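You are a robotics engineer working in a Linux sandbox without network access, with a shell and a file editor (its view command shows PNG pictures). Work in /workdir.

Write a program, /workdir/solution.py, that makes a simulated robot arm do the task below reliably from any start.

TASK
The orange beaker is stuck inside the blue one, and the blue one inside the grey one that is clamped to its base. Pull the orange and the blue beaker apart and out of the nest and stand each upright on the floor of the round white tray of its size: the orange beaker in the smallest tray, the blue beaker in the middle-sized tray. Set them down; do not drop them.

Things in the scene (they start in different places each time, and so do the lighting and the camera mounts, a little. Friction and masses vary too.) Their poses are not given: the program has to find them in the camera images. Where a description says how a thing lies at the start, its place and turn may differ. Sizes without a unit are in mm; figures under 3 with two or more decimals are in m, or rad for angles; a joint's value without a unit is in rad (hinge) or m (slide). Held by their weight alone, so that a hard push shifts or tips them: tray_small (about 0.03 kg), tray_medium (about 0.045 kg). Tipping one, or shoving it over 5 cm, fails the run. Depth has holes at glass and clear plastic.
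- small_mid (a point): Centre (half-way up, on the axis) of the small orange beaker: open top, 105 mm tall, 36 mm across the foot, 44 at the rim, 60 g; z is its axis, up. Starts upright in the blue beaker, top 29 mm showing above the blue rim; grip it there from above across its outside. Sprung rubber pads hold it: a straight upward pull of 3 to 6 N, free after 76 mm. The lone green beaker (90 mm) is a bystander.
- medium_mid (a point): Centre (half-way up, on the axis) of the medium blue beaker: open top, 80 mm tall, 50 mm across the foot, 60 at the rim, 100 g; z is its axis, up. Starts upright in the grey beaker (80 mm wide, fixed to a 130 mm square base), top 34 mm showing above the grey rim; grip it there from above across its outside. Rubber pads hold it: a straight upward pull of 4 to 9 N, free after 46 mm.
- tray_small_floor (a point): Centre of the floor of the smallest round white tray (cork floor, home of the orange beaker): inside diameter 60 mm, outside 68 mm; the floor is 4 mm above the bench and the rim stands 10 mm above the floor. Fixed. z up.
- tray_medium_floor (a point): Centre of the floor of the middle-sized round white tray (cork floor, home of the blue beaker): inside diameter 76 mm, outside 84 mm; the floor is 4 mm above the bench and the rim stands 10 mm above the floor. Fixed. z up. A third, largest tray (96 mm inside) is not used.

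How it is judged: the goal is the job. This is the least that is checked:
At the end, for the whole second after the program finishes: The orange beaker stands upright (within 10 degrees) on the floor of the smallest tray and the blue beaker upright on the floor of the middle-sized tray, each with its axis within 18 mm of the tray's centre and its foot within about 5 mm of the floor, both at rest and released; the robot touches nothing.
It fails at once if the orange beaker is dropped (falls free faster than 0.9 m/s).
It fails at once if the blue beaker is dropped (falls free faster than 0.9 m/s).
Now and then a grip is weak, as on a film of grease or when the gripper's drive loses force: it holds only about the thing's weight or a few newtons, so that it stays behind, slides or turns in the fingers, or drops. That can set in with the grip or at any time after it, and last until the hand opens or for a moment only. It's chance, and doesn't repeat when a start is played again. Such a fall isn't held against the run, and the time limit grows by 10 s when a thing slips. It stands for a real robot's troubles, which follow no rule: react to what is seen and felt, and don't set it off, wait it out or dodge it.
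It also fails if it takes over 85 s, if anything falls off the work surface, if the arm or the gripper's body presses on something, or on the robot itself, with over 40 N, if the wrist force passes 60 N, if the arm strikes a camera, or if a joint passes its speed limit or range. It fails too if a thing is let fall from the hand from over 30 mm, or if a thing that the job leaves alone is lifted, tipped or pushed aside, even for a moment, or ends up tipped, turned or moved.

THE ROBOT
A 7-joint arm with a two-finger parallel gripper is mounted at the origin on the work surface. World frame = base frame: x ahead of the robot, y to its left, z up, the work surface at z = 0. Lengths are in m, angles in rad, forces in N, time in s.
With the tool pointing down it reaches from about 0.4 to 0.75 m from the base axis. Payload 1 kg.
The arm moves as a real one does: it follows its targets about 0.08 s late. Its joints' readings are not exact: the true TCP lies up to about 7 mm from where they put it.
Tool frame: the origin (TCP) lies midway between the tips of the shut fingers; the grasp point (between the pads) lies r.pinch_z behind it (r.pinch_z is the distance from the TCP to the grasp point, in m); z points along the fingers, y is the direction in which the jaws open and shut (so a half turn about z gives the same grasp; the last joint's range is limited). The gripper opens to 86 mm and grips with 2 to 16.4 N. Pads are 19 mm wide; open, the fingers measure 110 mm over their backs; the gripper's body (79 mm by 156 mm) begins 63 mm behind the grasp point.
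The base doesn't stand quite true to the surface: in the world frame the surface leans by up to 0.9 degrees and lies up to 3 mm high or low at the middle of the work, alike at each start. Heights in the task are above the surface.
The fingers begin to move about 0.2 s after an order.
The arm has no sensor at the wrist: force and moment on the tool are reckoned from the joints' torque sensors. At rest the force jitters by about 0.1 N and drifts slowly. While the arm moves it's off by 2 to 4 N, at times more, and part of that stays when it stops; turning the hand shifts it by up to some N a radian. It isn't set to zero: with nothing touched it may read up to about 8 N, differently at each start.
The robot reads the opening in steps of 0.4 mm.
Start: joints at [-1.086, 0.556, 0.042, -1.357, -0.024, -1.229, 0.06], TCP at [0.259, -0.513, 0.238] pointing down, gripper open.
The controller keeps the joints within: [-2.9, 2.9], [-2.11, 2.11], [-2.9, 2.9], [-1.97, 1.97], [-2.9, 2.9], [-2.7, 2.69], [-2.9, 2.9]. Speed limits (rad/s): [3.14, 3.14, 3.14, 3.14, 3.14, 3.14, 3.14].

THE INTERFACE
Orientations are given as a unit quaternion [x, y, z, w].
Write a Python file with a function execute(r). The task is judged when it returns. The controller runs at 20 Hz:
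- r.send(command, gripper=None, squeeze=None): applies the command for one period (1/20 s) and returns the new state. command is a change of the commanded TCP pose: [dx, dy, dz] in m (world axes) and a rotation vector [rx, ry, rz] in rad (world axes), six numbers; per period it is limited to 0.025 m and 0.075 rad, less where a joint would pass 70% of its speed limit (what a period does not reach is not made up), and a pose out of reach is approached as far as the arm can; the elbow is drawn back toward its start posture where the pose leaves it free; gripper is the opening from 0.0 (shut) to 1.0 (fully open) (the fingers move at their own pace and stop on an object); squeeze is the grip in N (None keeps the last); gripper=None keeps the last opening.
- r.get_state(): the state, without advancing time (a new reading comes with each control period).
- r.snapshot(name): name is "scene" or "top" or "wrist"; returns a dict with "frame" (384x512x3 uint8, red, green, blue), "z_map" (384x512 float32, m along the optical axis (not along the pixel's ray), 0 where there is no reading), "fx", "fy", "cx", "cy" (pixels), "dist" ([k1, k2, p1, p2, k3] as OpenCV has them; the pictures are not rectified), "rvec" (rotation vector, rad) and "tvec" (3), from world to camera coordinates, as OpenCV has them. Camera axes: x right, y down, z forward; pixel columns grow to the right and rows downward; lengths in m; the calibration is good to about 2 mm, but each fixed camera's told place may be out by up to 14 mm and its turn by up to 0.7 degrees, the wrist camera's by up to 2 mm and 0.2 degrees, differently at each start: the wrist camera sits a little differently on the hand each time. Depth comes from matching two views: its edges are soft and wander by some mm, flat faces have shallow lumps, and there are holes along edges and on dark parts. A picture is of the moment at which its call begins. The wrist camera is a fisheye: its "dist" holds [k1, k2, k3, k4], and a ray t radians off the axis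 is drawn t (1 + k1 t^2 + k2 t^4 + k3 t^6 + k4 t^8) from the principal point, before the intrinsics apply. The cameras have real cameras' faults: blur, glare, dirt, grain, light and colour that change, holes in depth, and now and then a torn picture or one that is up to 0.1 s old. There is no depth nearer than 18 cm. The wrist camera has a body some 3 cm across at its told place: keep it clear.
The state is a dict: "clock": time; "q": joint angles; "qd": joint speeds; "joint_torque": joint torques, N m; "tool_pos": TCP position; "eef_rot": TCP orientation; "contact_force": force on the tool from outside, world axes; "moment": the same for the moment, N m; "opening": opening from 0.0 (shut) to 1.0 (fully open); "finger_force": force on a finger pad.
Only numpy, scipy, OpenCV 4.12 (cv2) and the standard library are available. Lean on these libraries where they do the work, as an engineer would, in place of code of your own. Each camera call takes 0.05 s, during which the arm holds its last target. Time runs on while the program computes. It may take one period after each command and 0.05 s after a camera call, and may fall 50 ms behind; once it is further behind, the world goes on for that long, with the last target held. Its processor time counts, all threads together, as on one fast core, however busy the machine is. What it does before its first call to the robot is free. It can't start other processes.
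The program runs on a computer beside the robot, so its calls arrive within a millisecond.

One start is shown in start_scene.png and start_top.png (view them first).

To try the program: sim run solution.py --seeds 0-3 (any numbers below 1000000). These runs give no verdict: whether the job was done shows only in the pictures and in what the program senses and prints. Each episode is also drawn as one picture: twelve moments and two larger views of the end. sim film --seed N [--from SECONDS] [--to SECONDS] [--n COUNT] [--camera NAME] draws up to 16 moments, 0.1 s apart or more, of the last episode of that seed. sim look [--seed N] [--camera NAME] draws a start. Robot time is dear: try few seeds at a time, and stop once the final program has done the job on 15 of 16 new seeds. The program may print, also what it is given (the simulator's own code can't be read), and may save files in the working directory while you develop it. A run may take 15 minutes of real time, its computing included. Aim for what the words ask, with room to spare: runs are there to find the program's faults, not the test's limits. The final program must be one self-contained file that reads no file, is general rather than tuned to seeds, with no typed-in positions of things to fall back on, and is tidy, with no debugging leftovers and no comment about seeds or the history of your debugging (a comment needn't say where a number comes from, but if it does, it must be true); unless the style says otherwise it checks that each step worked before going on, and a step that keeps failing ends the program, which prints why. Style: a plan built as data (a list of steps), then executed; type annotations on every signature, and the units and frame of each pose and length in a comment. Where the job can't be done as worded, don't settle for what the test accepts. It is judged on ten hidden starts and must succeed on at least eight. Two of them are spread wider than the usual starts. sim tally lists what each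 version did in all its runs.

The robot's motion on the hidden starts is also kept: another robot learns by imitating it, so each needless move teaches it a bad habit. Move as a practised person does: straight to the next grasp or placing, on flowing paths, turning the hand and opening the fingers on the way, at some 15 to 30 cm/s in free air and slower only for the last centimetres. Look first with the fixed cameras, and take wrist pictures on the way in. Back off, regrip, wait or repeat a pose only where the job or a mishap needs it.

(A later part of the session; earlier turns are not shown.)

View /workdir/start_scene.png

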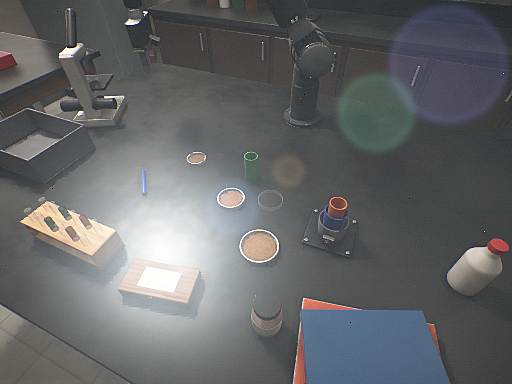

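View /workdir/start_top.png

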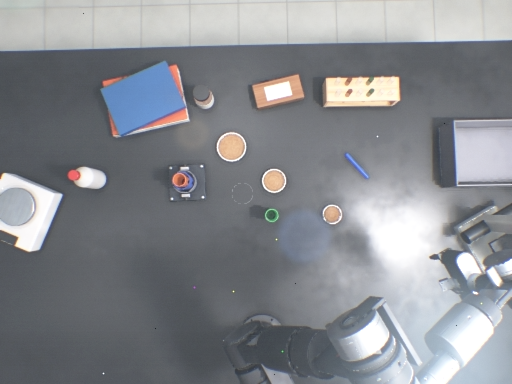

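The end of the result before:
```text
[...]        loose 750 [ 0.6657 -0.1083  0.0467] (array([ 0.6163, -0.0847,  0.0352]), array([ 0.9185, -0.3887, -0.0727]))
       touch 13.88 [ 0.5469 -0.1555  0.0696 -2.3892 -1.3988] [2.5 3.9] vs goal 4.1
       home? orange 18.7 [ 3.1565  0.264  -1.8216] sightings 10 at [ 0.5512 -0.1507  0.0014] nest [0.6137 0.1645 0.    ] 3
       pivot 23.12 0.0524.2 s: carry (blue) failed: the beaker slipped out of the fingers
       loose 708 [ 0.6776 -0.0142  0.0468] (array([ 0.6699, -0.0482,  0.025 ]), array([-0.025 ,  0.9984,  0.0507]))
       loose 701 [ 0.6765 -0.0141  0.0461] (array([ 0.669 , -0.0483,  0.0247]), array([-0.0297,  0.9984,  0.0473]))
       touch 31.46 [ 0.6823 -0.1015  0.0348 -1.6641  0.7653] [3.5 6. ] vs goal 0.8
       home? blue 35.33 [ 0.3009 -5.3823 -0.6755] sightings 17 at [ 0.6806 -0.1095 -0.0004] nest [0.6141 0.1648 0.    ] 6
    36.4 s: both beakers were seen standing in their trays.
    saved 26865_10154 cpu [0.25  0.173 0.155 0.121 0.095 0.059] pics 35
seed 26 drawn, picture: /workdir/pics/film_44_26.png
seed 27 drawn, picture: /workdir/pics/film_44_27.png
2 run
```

```bash
cd /workdir; python3 - <<'E'
import ast,re
src=open('solution.py').read();t=ast.parse(src)
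for n in ast.walk(t):
    if isinstance(n,ast.FunctionDef):
        if n.returns is None or any(a.annotation is None and a.arg!='self' for a in n.args.args): print('unannotated',n.name)
        if len(re.findall(r'\b'+n.name+r'\b',src))<2: print('unused',n.name)
for n in t.body:
    if isinstance(n,ast.Assign):
        for x in ast.walk(n.targets[0]):
            if isinstance(x,ast.Name) and len(re.findall(r'\b'+x.id+r'\b',src))<2: print('unused',x.id)
print(len(src.splitlines()),max(map(len,src.splitlines())),re.findall('seed|debug|open\(',src))
E
sed -n '/^# ---* motion/,/^def shows/p' solution.py; sim run solution.py --seeds 100-107
```

```text
unused execute
1124 118 []
# -------------------------------------------------------------------- motion

PERIOD = 0.05         # s
FOLLOW_LAG = 0.08     # s
FINGER_DELAY = 0.2    # s
FULL_OPENING = 0.086  # m
SQUEEZE = 16.0        # N
BUMP_FORCE = 22.0     # N, sudden change that stops any move
START_POSE = np.array([0.259, -0.513, 0.238, -1.102, 0.0])  # pose; m and rad, world
TRAVEL_SPEED = 0.27   # m/s
LIFT_SPEED = 0.16     # m/s
PULL_SPEED = 0.12     # m/s
TOUCH_SPEED = 0.015   # m/s
TURN_SPEED = 0.8      # rad/s


def turn_of(pose: Array) -> Rotation:
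    """The rotation from the tool frame to the world, for one pose or many."""
    return Rotation.from_euler("ZYX", np.stack([pose[..., 3], pose[..., 4], np.full(pose.shape[:-1], np.pi)], -1))


def to_tool(state: dict[str, Any], points: Array) -> Array:
    """World points (m) in the tool frame of this robot state."""
    return (points - state["tool_pos"]) @ Rotation.from_quat(state["eef_rot"]).as_matrix()


def wrap(angle: float) -> float:
    return (angle + np.pi) % (2 * np.pi) - np.pi


def bearing(point: Array) -> float:
    """Direction (rad from world x) of a world point or vector."""
    return float(np.arctan2(point[1], point[0]))


def rise_by(distance: float) -> Array:
    """A change of pose straight up (m, world)."""
    return np.array([0, 0, distance, 0, 0])


class Stroke:
    """One smooth change of pose. Strokes overlap in time and add up to a flowing path."""

    def __init__(self, change: Array, speed: float, ramp: float = 0.45, bow: Array | None = None) -> None:
        """speed in m/s, ramp in s; bow is the sideways change of pose (m, world) at half-way."""
        self.change = change
        self.bow = np.zeros(5) if bow is None else bow
        self.start = 0.0  # s, on the arm's clock
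        cruise = max(np.linalg.norm(change[:3]) / speed, np.linalg.norm(change[3:]) / TURN_SPEED)
        self.ramp = max(min(ramp, np.sqrt(cruise * ramp)), 0.15)
        self.duration = max(cruise, self.ramp) + self.ramp
        self.times = np.linspace(0, self.duration, 100)
        pace = np.sin(np.pi / 2 * np.minimum(np.minimum(self.times, self.times[::-1]) / self.ramp, 1)) ** 2
        self.shares = (np.cumsum(pace) - pace / 2) / pace.sum()

    def offset(self, elapsed: float | Array) -> Array:
        """The change of pose made in this time (s) since the start."""
        share = np.interp(elapsed, self.times, self.shares)[..., None]
        return share * self.change + np.sin(np.pi * share) * self.bow


class Arm:
    """Plays strokes through the robot's controller and watches the force meanwhile."""

    def __init__(self, robot: Any) -> None:
        self.robot = robot
        self.clock = 0.0                 # s along the path; it stands still during a picture
        self.origin = START_POSE.copy()  # pose to which the strokes add
        self.sent = START_POSE.copy()    # pose that the controller is taken to aim at
        self.drift = np.zeros(5)         # smoothed difference of measured and planned pose
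        self.drifted = False             # once it has, sent is only an estimate and is watched closely
        self.strokes: list[Stroke] = []
        self.paces: list[float] = []     # periods of the path to play in each of the next periods
        self.width = FULL_OPENING        # m, ordered opening
        self.forces = [self.state["contact_force"]] * 12  # N, world, latest last
        self.last_bump = -np.inf         # s, on the arm's clock

    @property
    def state(self) -> dict[str, Any]:
        return self.robot.get_state()

    @property
    def pose(self) -> Array:
        """The measured pose."""
        state = self.state
        yaw, pitch, _ = Rotation.from_quat(state["eef_rot"]).as_euler("ZYX")
        return np.r_[state["tool_pos"], self.sent[3] + wrap(yaw - self.sent[3]), pitch]

    @property
    def gap(self) -> float:
        """The measured opening, m."""
        return float(self.state["opening"]) * FULL_OPENING

    @property
    def pushes(self) -> Array:
        """The last two forces (N, world) less the sensor's recent, wandering zero."""
        return np.array(self.forces[-2:]) - np.median(self.forces[:-2], axis=0)

    @property
    def goal(self) -> Array:
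        """The pose at which all strokes end."""
        return self.origin + sum(s.change for s in self.strokes)

    @property
    def time_left(self) -> float:
        """Time (s) until all strokes end."""
        return max((s.start + s.duration for s in self.strokes), default=0.0) - self.clock

    def planned(self, clock: float | Array) -> Array:
        """The pose that the strokes give at this time (s)."""
        return self.origin + sum((s.offset(clock - s.start) for s in self.strokes), np.zeros((*np.shape(clock), 5)))

    def add(self, stroke: Stroke, delay: float = 0.0) -> None:
        stroke.start = self.clock + delay
        self.strokes.append(stroke)

    def steer(self, goal: Array) -> None:
        """Bend the running path so that it ends at this pose."""
        if np.abs(goal - self.goal).max() > 0.0004:
            self.add(Stroke(goal - self.goal, 0.08, 0.3))

    def brake(self) -> None:
        """Replace the running path by a short, smooth stop."""
        now = self.planned(self.clock)
        velocity = (self.planned(self.clock + PERIOD) - now) / PERIOD
        stop = Stroke(velocity * 0.15, TRAVEL_SPEED, 0.15)
        self.origin, self.strokes = now - stop.change / 2, []
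        self.add(stop, -stop.duration / 2)

    def give_way(self) -> None:
        """Stop pressing: stay where the hand really is."""
        self.origin, self.strokes = np.r_[self.pose[:3], self.sent[3:]], []

    def tick(self) -> None:
        """Advance one period."""
        self.clock += PERIOD * (self.paces.pop(0) if self.paces else 1.0)
        step = self.planned(self.clock) - self.sent
        step /= max(1.0, np.linalg.norm(step[:3]) / 0.024, np.linalg.norm(step[3:]) / 0.07)
        turn = (turn_of(self.sent + step) * turn_of(self.sent).inv()).as_rotvec()
        state = self.robot.send([*step[:3], *turn], gripper=self.width / FULL_OPENING, squeeze=SQUEEZE)
        self.sent += step
        self.forces = self.forces[1:] + [state["contact_force"]]
        push = np.linalg.norm(self.pushes[-1])
        if push > BUMP_FORCE and self.clock > self.last_bump + 0.6:
            self.give_way()
            self.last_bump = self.clock
            raise StepFailed(f"the hand bumped into something ({push:.0f} N)")
        if push < 3.0:
            self.make_up_drift(step / PERIOD)

    def lead_into_picture(self) -> None:
        """A camera call holds the target for a period; pace the path around it so that the arm flows on."""
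        while self.paces:
            self.tick()
        self.paces = [0.7, 1.6, 1.6, 0.7]
        self.tick()
        self.tick()

    def make_up_drift(self, velocity: Array) -> None:
        """The controller drops what it cannot reach in a period; order that part again."""
        if self.clock < 1.0:  # the servos are still taking up the arm's weight
            return
        self.drift += 0.2 * (self.pose - self.planned(self.clock - FOLLOW_LAG) - self.drift)
        slacks = (0.003, 0.02) if self.drifted else (0.01, 0.04)  # m, rad
        for part, slack in zip((slice(0, 3), slice(3, 5)), slacks):
            if np.linalg.norm(self.drift[part]) > slack + 0.04 * np.linalg.norm(velocity[part]):
                self.sent[part] += self.drift[part] / 2
                self.drift[part], self.drifted = 0, True

    def wait(self, done: Callable[[], bool], limit: float) -> bool:
        """Keep moving until done() or for limit (s); tells whether it was done."""
        deadline = self.clock + limit
        while not done():
            if self.clock >= deadline:
                return False
            self.tick()
        return True

    def finish(self, early: float = 0.0) -> None:
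        """Keep moving until early (s) before the strokes end."""
        while self.time_left > early:
            self.tick()


# ---------------------------------------------------- choosing poses and paths

SHOULDER_HEIGHT, UPPER_ARM, FOREARM, HAND_LENGTH = 0.282, 0.453, 0.352, 0.309  # m
WRIST_RANGE = (0.458, 0.785)  # m from the shoulder, within which the elbow works well
INNER_RADIUS = 0.45           # m from the base axis; paths bow out to it
HEADROOM = 0.008              # m above obstacles on the way
ROUNDING = 0.015              # m of further rise, within which the path turns its corner
SLIDE = 0.018                 # m that a beaker may have slid down in the fingers
LOOK_HEIGHT = 0.042           # m from a rim up to the TCP, above which the rim has depth
LOOK_RANGE = 0.15             # m from a target, within which the wrist camera aims at it
UPRIGHT = 0.99                # least cosine of an upright beaker's tilt
TOUCH_ZONE = 0.005            # m before the expected contact, done slowly


@dataclass(frozen=True)
class Hold:
    """How a beaker sits in the hand."""
    beaker: Beaker
    foot: Array  # m, tool
    axis: Array  # unit vector from foot to rim, tool

    @staticmethod
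    def at(pose: Array, beaker: Beaker, foot: Array, axis: Array) -> Hold:
        """The hold that a grip at pose gives on a beaker (foot in m, world); the jaws centre it."""
        foot, axis = turn_of(pose).inv().apply([foot - pose[:3], axis]) * (1, 0, 1)
        return Hold(beaker, foot, axis / np.linalg.norm(axis))

    def standing_pose(self, floor: Array, yaw: float) -> Array:
        """The pose that stands the beaker upright on floor (m, world)."""
        pose = np.r_[floor, yaw, np.clip(np.arctan2(-self.axis[0], -self.axis[2]), -1.45, 1.45)]
        pose[:3] -= turn_of(pose).apply(self.foot)
        return pose

    def turned(self, angle: float, pinch_z: float) -> Hold:
        """The hold after the beaker has pivoted by angle (rad) between the pads."""
        pivot, turn = np.array([0, 0, -pinch_z]), Rotation.from_rotvec([0, angle, 0])
        return Hold(self.beaker, pivot + turn.apply(self.foot - pivot), turn.apply(self.axis))

    def shape(self) -> Array:
        """Points (m, tool) around the beaker's ends, with room for it to have slid."""
        side = np.cross(self.axis, (0, 1, 0))
        ring = np.array([np.cos(a) * side + (0, np.sin(a), 0) for a in np.arange(8) * np.pi / 4])
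        return np.vstack([self.foot + along * self.axis + self.beaker.rim_radius * ring
                          for along in (-SLIDE, self.beaker.height / 2)])


def shows(offset: Array, yaw: float) -> bool:
seed 100: ran (18.16 s, 0.16 s of it while the program computed)
  peaks (forces smoothed over 0.04 s; joint_speed as a share of its limit): {'wrist_N': 8.42, 'joint_speed': 0.32}
  printed:
    3.9 s: pull (orange) failed: the beaker slipped out of the fingers
    16.9 s: both beakers were seen standing in their trays.
seed 101: ran (16.32 s, 0.12 s of it while the program computed)
  peaks (forces smoothed over 0.04 s; joint_speed as a share of its limit): {'wrist_N': 7.17, 'joint_speed': 0.21}
  printed:
    15.0 s: both beakers were seen standing in their trays.
seed 102: ran (16.51 s, 0.11 s of it while the program computed)
  peaks (forces smoothed over 0.04 s; joint_speed as a share of its limit): {'wrist_N': 8.6, 'joint_speed': 0.23}
  printed:
    15.2 s: both beakers were seen standing in their trays.
seed 103: ran (16.37 s, 0.12 s of it while the program computed)
  peaks (forces smoothed over 0.04 s; joint_speed as a share of its limit): {'wrist_N': 6.11, 'joint_speed': 0.23}
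  printed:
    15.1 s: both beakers were seen standing in their trays.
seed 104: ran (17.46 s, 0.11 s of it while the program computed)
  peaks (forces smoothed over 0.04 s; joint_speed as a share of its limit): {'wrist_N': 8.14, 'joint_speed': 0.34}
  printed:
    16.2 s: both beakers were seen standing in their trays.
seed 105: ran (17.31 s, 0.11 s of it while the program computed)
  peaks (forces smoothed over 0.04 s; joint_speed as a share of its limit): {'wrist_N': 5.7, 'joint_speed': 0.21}
  printed:
    16.0 s: both beakers were seen standing in their trays.
seed 106: ran (17.46 s, 0.11 s of it while the program computed)
  peaks (forces smoothed over 0.04 s; joint_speed as a share of its limit): {'wrist_N': 11.88, 'joint_speed': 0.39}
  printed:
    16.2 s: both beakers were seen standing in their trays.
seed 107: ran (17.25 s, 0.1 s of it while the program computed)
  peaks (forces smoothed over 0.04 s; joint_speed as a share of its limit): {'wrist_N': 9.32, 'joint_speed': 0.21}
  printed:
    15.9 s: both beakers were seen standing in their trays.
seed 100 drawn, picture: /workdir/pics/film_52_100.png
seed 101 drawn, picture: /workdir/pics/film_52_101.png
seed 102 drawn, picture: /workdir/pics/film_52_102.png
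seed 103 drawn, picture: /workdir/pics/film_52_103.png
seed 104 drawn, picture: /workdir/pics/film_52_104.png
seed 105 drawn, picture: /workdir/pics/film_52_105.png
seed 106 drawn, picture: /workdir/pics/film_52_106.png
seed 107 drawn, picture: /workdir/pics/film_52_107.png
8 run
<stdin>:11: SyntaxWarning: invalid escape sequence '\('
```

```bash
cd /workdir; sim run solution.py --seeds 108-115 | grep -v drawn; python3 - <<'E'
import cv2,glob,numpy as np
ims=[]
for s in range(100,116):
    im=cv2.imread(sorted(glob.glob(f'/workdir/pics/film_*_{s}.png'))[-1])
    a=cv2.resize(im[475+50:675-20,940:1160] if 0 else im[450+60:450+190,900+50:900+250],None,fx=2,fy=2,interpolation=cv2.INTER_CUBIC)
    b=im[675+130:675+290,100:500]
    t=np.vstack([a,b]);cv2.putText(t,str(s),(5,20),0,.6,(0,255,255),2);ims.append(t)
cv2.imwrite('/workdir/v.png',np.vstack([np.hstack(ims[i:i+4]) for i in(0,4)]));cv2.imwrite('/workdir/v2.png',np.vstack([np.hstack(ims[i:i+4]) for i in(8,12)]))
E
sim tally solution.py
```

View /workdir/v.png

View /workdir/v2.png

```text
seed 108: ran (16.92 s, 0.22 s of it while the program computed)
  peaks (forces smoothed over 0.04 s; joint_speed as a share of its limit): {'wrist_N': 8.38, 'joint_speed': 0.25}
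  printed:
    15.6 s: both beakers were seen standing in their trays.
seed 109: ran (17.41 s, 0.11 s of it while the program computed)
  peaks (forces smoothed over 0.04 s; joint_speed as a share of its limit): {'wrist_N': 6.44, 'joint_speed': 0.21}
  printed:
    16.1 s: both beakers were seen standing in their trays.
seed 110: ran (17.12 s, 0.12 s of it while the program computed)
  peaks (forces smoothed over 0.04 s; joint_speed as a share of its limit): {'wrist_N': 6.79, 'joint_speed': 0.25}
  printed:
    15.8 s: both beakers were seen standing in their trays.
seed 111: ran (19.03 s, 0.13 s of it while the program computed)
  peaks (forces smoothed over 0.04 s; joint_speed as a share of its limit): {'wrist_N': 7.72, 'joint_speed': 0.25}
  printed:
    17.7 s: both beakers were seen standing in their trays.
seed 112: ran (18.46 s, 0.11 s of it while the program computed)
  peaks (forces smoothed over 0.04 s; joint_speed as a share of its limit): {'wrist_N': 7.71, 'joint_speed': 0.25}
  printed:
    17.2 s: both beakers were seen standing in their trays.
seed 113: ran (21.06 s, 0.11 s of it while the program computed)
  peaks (forces smoothed over 0.04 s; joint_speed as a share of its limit): {'wrist_N': 10.52, 'joint_speed': 0.22}
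  printed:
    19.8 s: both beakers were seen standing in their trays.
seed 114: ran (15.73 s, 0.13 s of it while the program computed)
  peaks (forces smoothed over 0.04 s; joint_speed as a share of its limit): {'wrist_N': 6.99, 'joint_speed': 0.24}
  printed:
    14.4 s: both beakers were seen standing in their trays.
seed 115: ran (23.17 s, 0.12 s of it while the program computed)
  peaks (forces smoothed over 0.04 s; joint_speed as a share of its limit): {'wrist_N': 7.14, 'joint_speed': 0.18}
  printed:
    4.9 s: pull (orange) failed: the beaker slipped out of the fingers
    7.7 s: pull (orange) failed: the beaker slipped out of the fingers
    21.9 s: both beakers were seen standing in their trays.
8 run
versions 1-6: 21 runs
version 7, devB.py: 2 runs, on seeds 12-13; peak wrist force 24 N, highest fall 86 mm, largest shift of a thing to be left alone 23 mm
version 8, devA.py: 1 runs, on seeds 14; peak wrist force 8 N, highest fall 6 mm, largest shift of a thing to be left alone 0 mm
version 9, devA2.py: 1 runs, on seeds 15; peak wrist force 10 N, highest fall 59 mm, largest shift of a thing to be left alone 0 mm
version 10, devB.py: 2 runs, on seeds 16-17; peak wrist force 10 N, highest fall 103 mm, largest shift of a thing to be left alone 242 mm
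version 11, devA.py: 2 runs, on seeds 18-19; peak wrist force 12 N, highest fall 0 mm, largest shift of a thing to be left alone 0 mm
version 12, devA.py: 1 runs, on seeds 20; peak wrist force 7 N, highest fall 0 mm, largest shift of a thing to be left alone 0 mm
version 13, dev.py: 3 runs, on seeds 21-23; peak wrist force 9 N, highest fall 0 mm, largest shift of a thing to be left alone 0 mm
version 14, dev.py: 4 runs, on seeds 3,21-22,24; peak wrist force 9 N, highest fall 0 mm, largest shift of a thing to be left alone 0 mm
version 15, dev.py: 3 runs, on seeds 3,22,25; peak wrist force 12 N, highest fall 0 mm, largest shift of a thing to be left alone 0 mm
version 16, devB.py: 2 runs, on seeds 13,26; peak wrist force 17 N, highest fall 98 mm, largest shift of a thing to be left alone 0 mm
version 17, devB.py: 2 runs, on seeds 26-27; peak wrist force 8 N, highest fall 100 mm, largest shift of a thing to be left alone 26 mm
version 18, solution.py as it stands: 16 runs, on seeds 100-115; peak wrist force 12 N, highest fall 0 mm, largest shift of a thing to be left alone 0 mm
```

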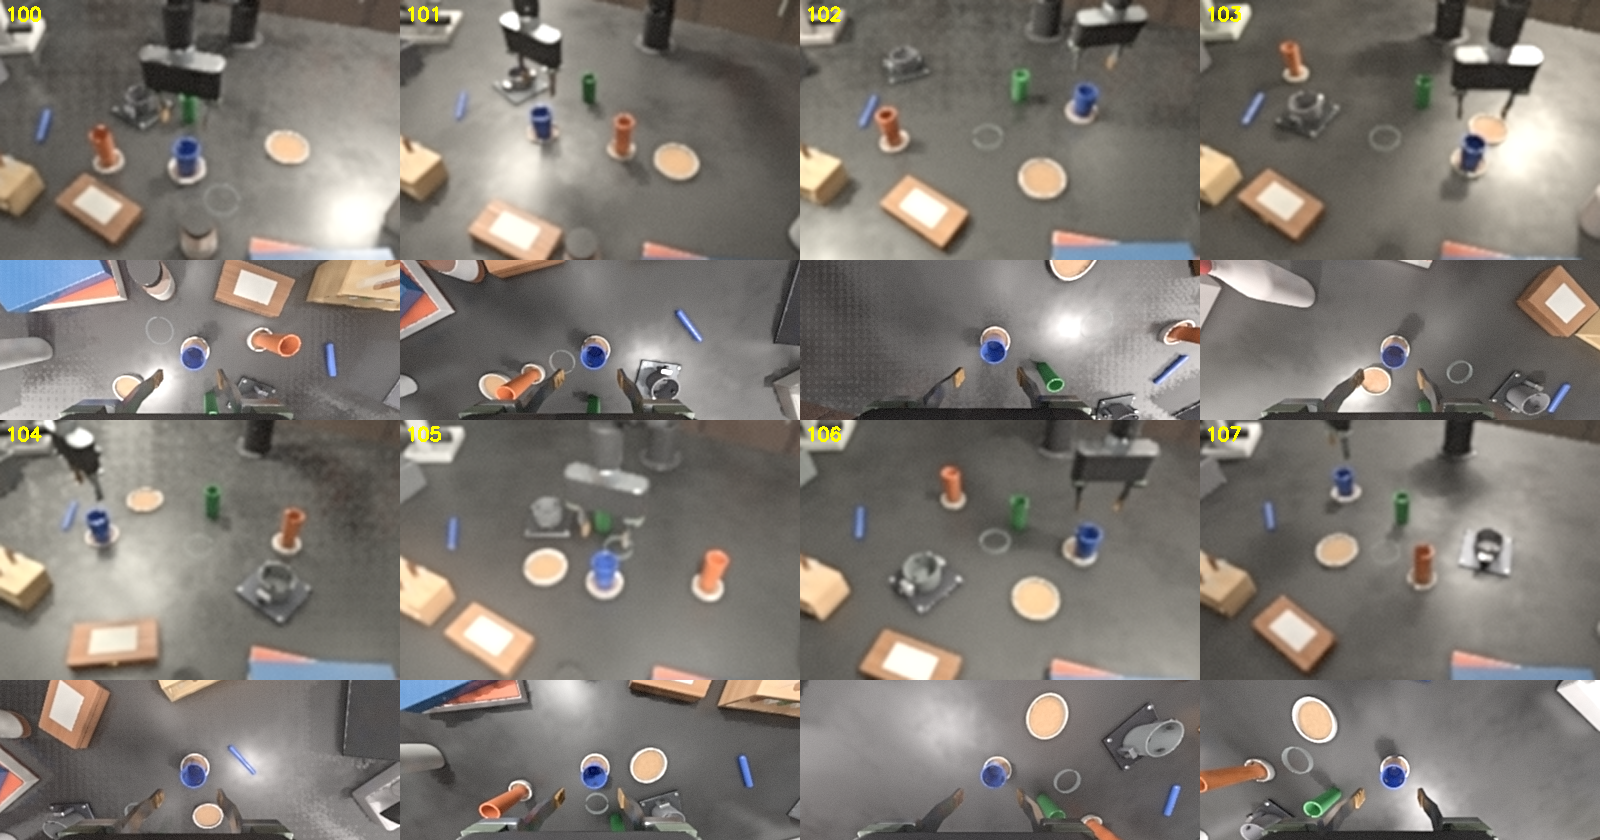

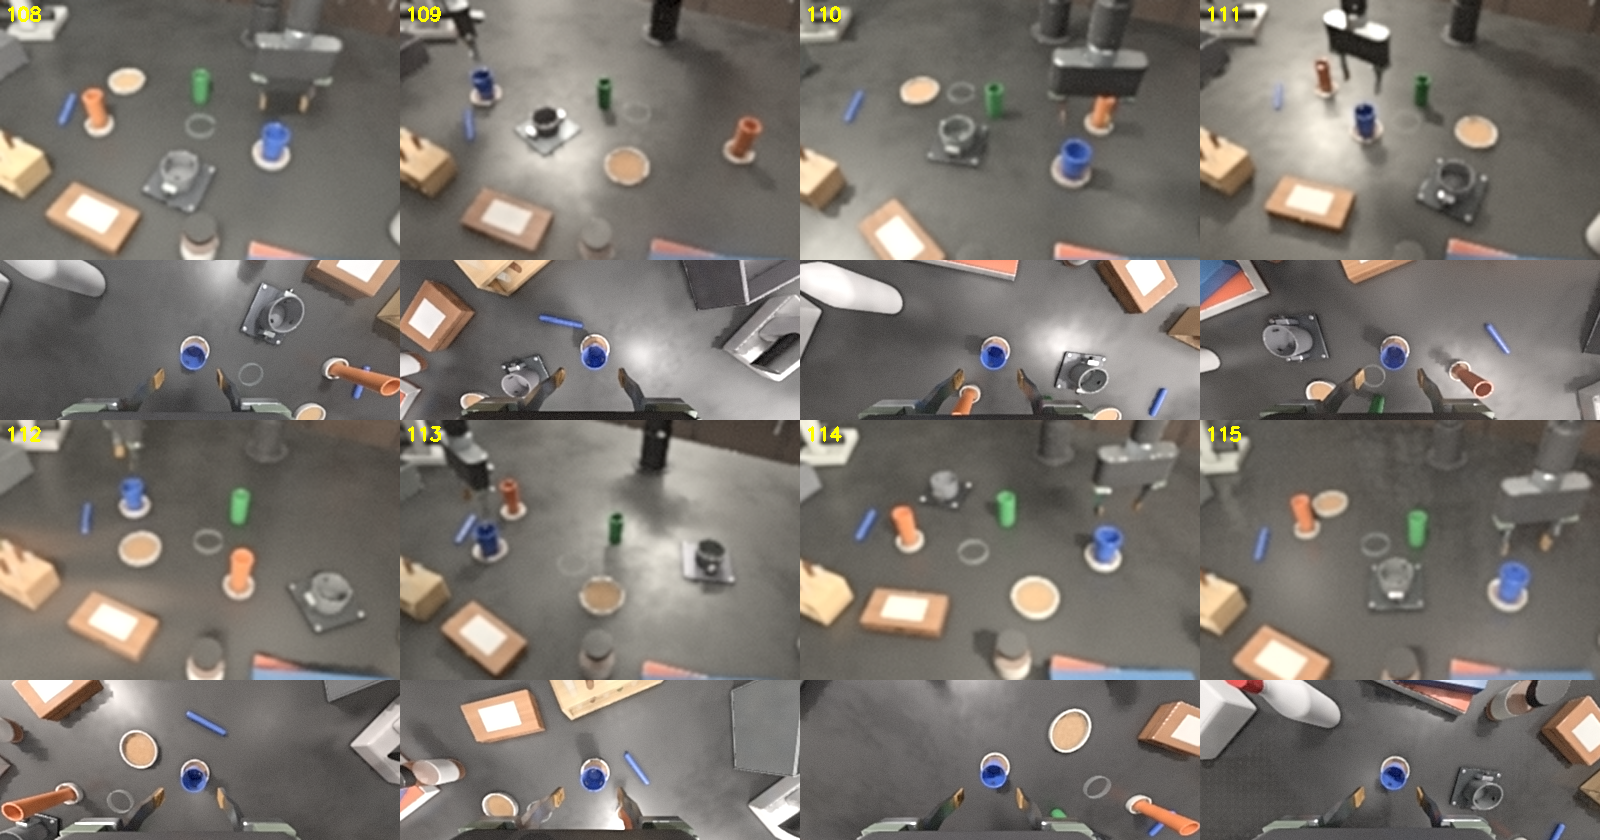

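```bash
cd /workdir; sim film --seed 115 --from 3.9 --to 11.4 --n 16 --camera wrist; sim film --seed 16 --from 5.5 --to 32 --n 16 --camera top; sim film --seed 26 --from 23.5 --to 31 --n 16; sim film --seed 27 --from 6 --to 33 --n 16; sim tally | head -8
```

```text
picture: /workdir/pics/part_3_115.png
picture: /workdir/pics/part_4_16.png
picture: /workdir/pics/part_5_26.png
picture: /workdir/pics/part_6_27.png
versions 1-6: 21 runs
version 7, devB.py: 2 runs, on seeds 12-13; peak wrist force 24 N, highest fall 86 mm, largest shift of a thing to be left alone 23 mm
version 8, devA.py: 1 runs, on seeds 14; peak wrist force 8 N, highest fall 6 mm, largest shift of a thing to be left alone 0 mm
version 9, devA2.py: 1 runs, on seeds 15; peak wrist force 10 N, highest fall 59 mm, largest shift of a thing to be left alone 0 mm
version 10, devB.py: 2 runs, on seeds 16-17; peak wrist force 10 N, highest fall 103 mm, largest shift of a thing to be left alone 242 mm
version 11, devA.py: 2 runs, on seeds 18-19; peak wrist force 12 N, highest fall 0 mm, largest shift of a thing to be left alone 0 mm
version 12, devA.py: 1 runs, on seeds 20; peak wrist force 7 N, highest fall 0 mm, largest shift of a thing to be left alone 0 mm
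version 13, dev.py: 3 runs, on seeds 21-23; peak wrist force 9 N, highest fall 0 mm, largest shift of a thing to be left alone 0 mm
```

View /workdir/pics/part_3_115.png

View /workdir/pics/part_4_16.png

View /workdir/pics/part_5_26.png

View /workdir/pics/part_6_27.png

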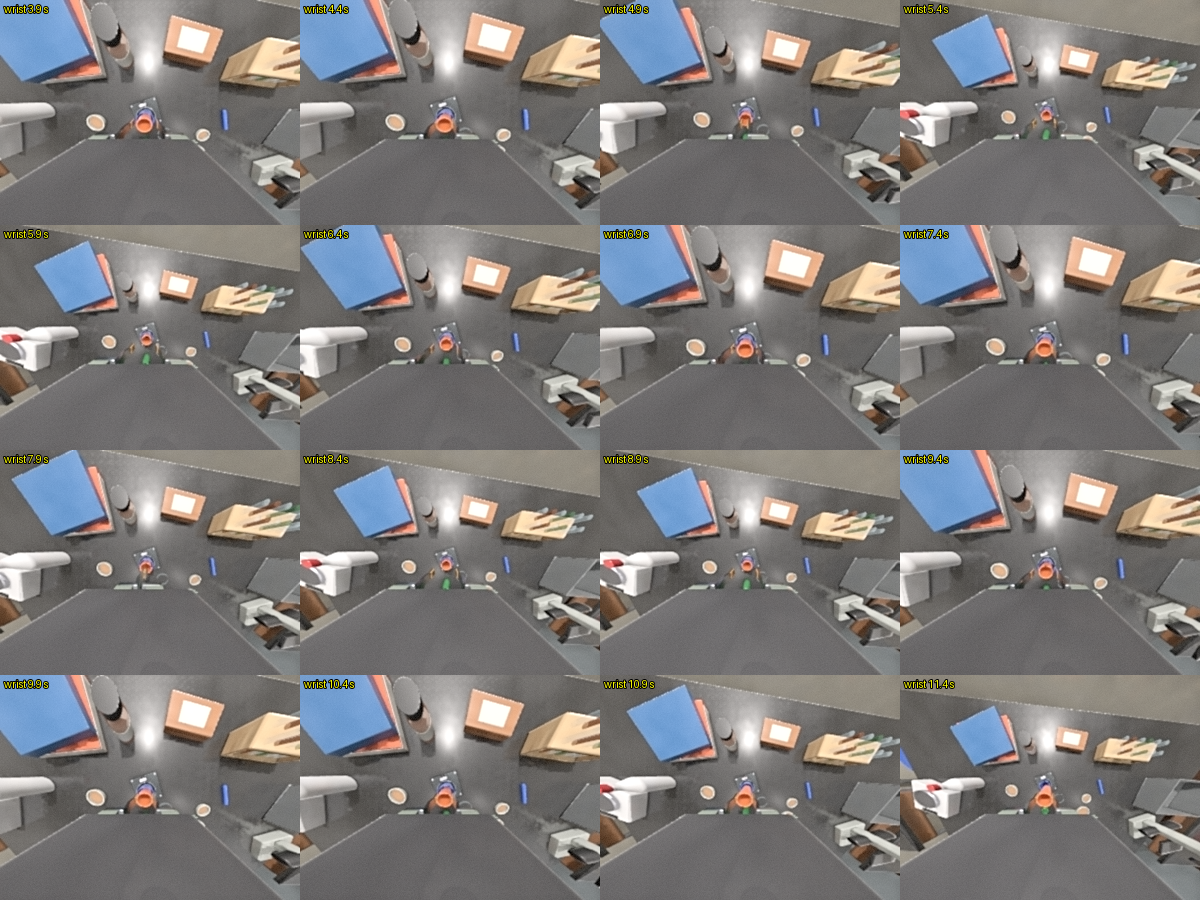

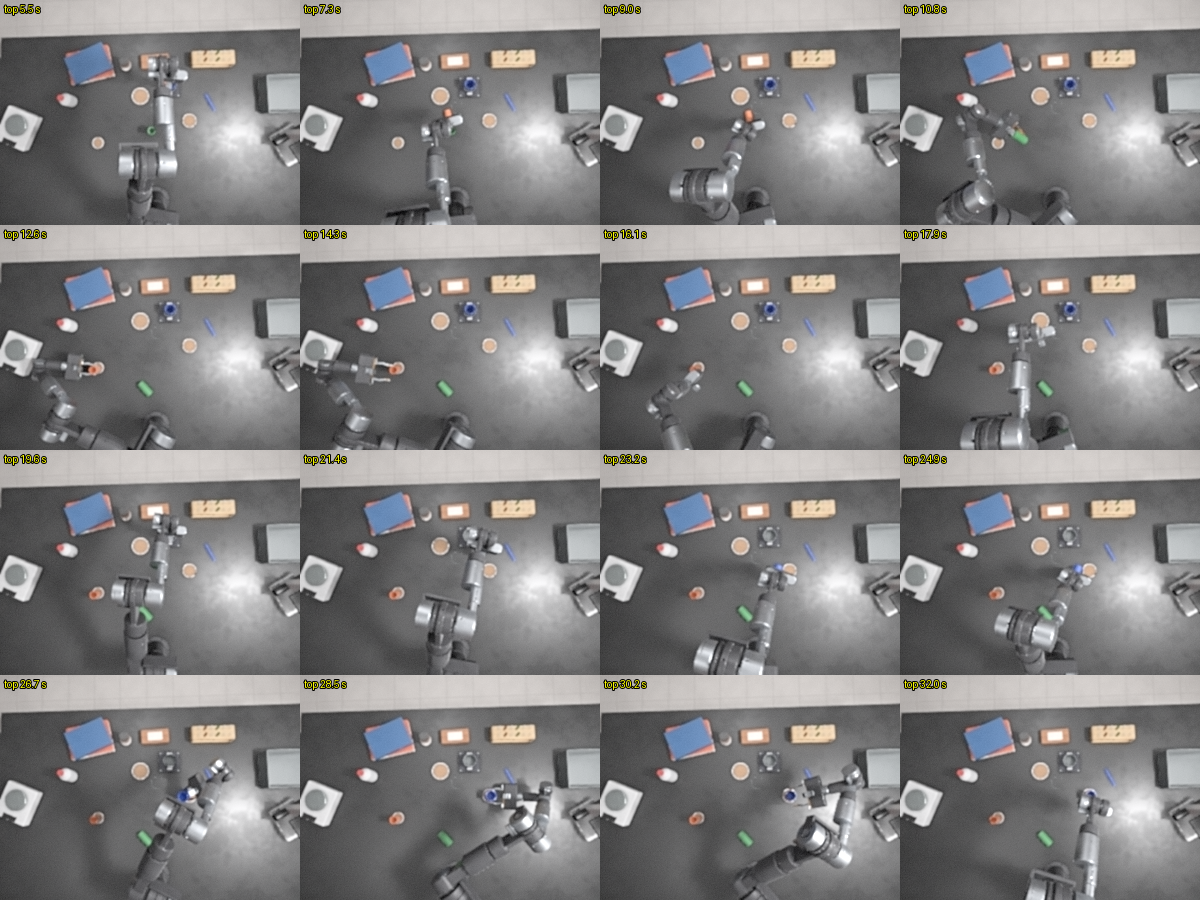

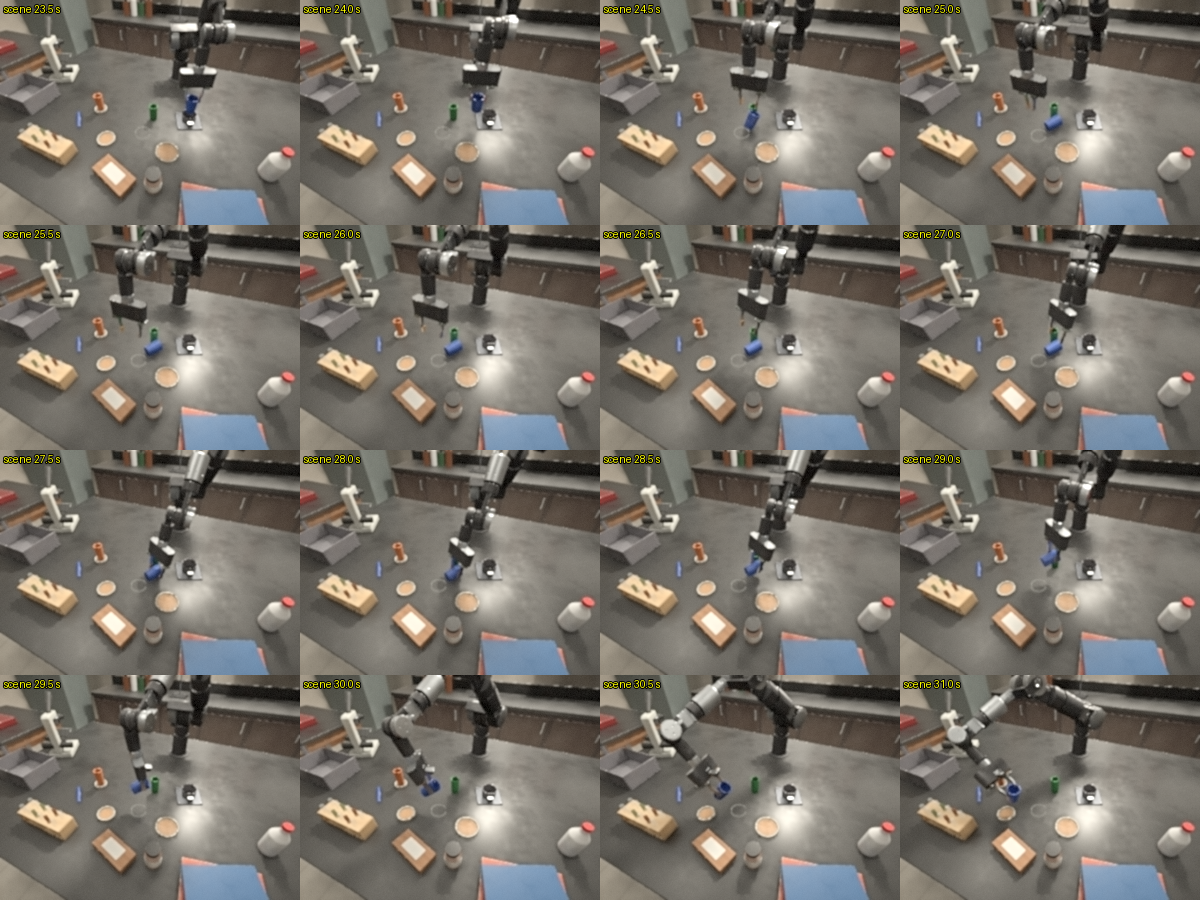

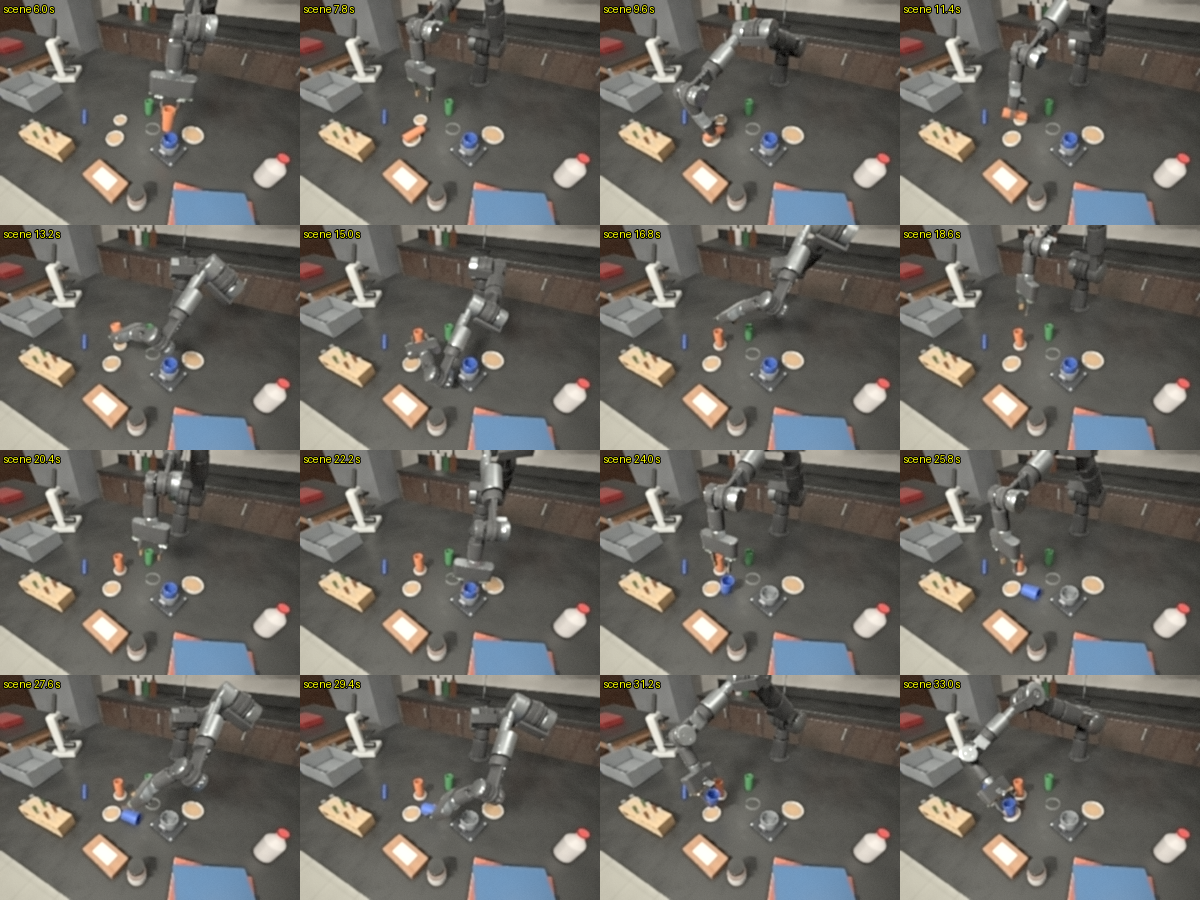

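```bash
cd /workdir && sim tally | tail -40; python3 -m py_compile solution.py && wc -l solution.py; grep -niE "seed|debug|open\(|imwrite|np\.save|np\.load" solution.py
```

```text
versions 1-6: 21 runs
version 7, devB.py: 2 runs, on seeds 12-13; peak wrist force 24 N, highest fall 86 mm, largest shift of a thing to be left alone 23 mm
version 8, devA.py: 1 runs, on seeds 14; peak wrist force 8 N, highest fall 6 mm, largest shift of a thing to be left alone 0 mm
version 9, devA2.py: 1 runs, on seeds 15; peak wrist force 10 N, highest fall 59 mm, largest shift of a thing to be left alone 0 mm
version 10, devB.py: 2 runs, on seeds 16-17; peak wrist force 10 N, highest fall 103 mm, largest shift of a thing to be left alone 242 mm
version 11, devA.py: 2 runs, on seeds 18-19; peak wrist force 12 N, highest fall 0 mm, largest shift of a thing to be left alone 0 mm
version 12, devA.py: 1 runs, on seeds 20; peak wrist force 7 N, highest fall 0 mm, largest shift of a thing to be left alone 0 mm
version 13, dev.py: 3 runs, on seeds 21-23; peak wrist force 9 N, highest fall 0 mm, largest shift of a thing to be left alone 0 mm
version 14, dev.py: 4 runs, on seeds 3,21-22,24; peak wrist force 9 N, highest fall 0 mm, largest shift of a thing to be left alone 0 mm
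version 15, dev.py: 3 runs, on seeds 3,22,25; peak wrist force 12 N, highest fall 0 mm, largest shift of a thing to be left alone 0 mm
version 16, devB.py: 2 runs, on seeds 13,26; peak wrist force 17 N, highest fall 98 mm, largest shift of a thing to be left alone 0 mm
version 17, devB.py: 2 runs, on seeds 26-27; peak wrist force 8 N, highest fall 100 mm, largest shift of a thing to be left alone 26 mm
version 18, solution.py as it stands: 16 runs, on seeds 100-115; peak wrist force 12 N, highest fall 0 mm, largest shift of a thing to be left alone 0 mm
1124 solution.py
```

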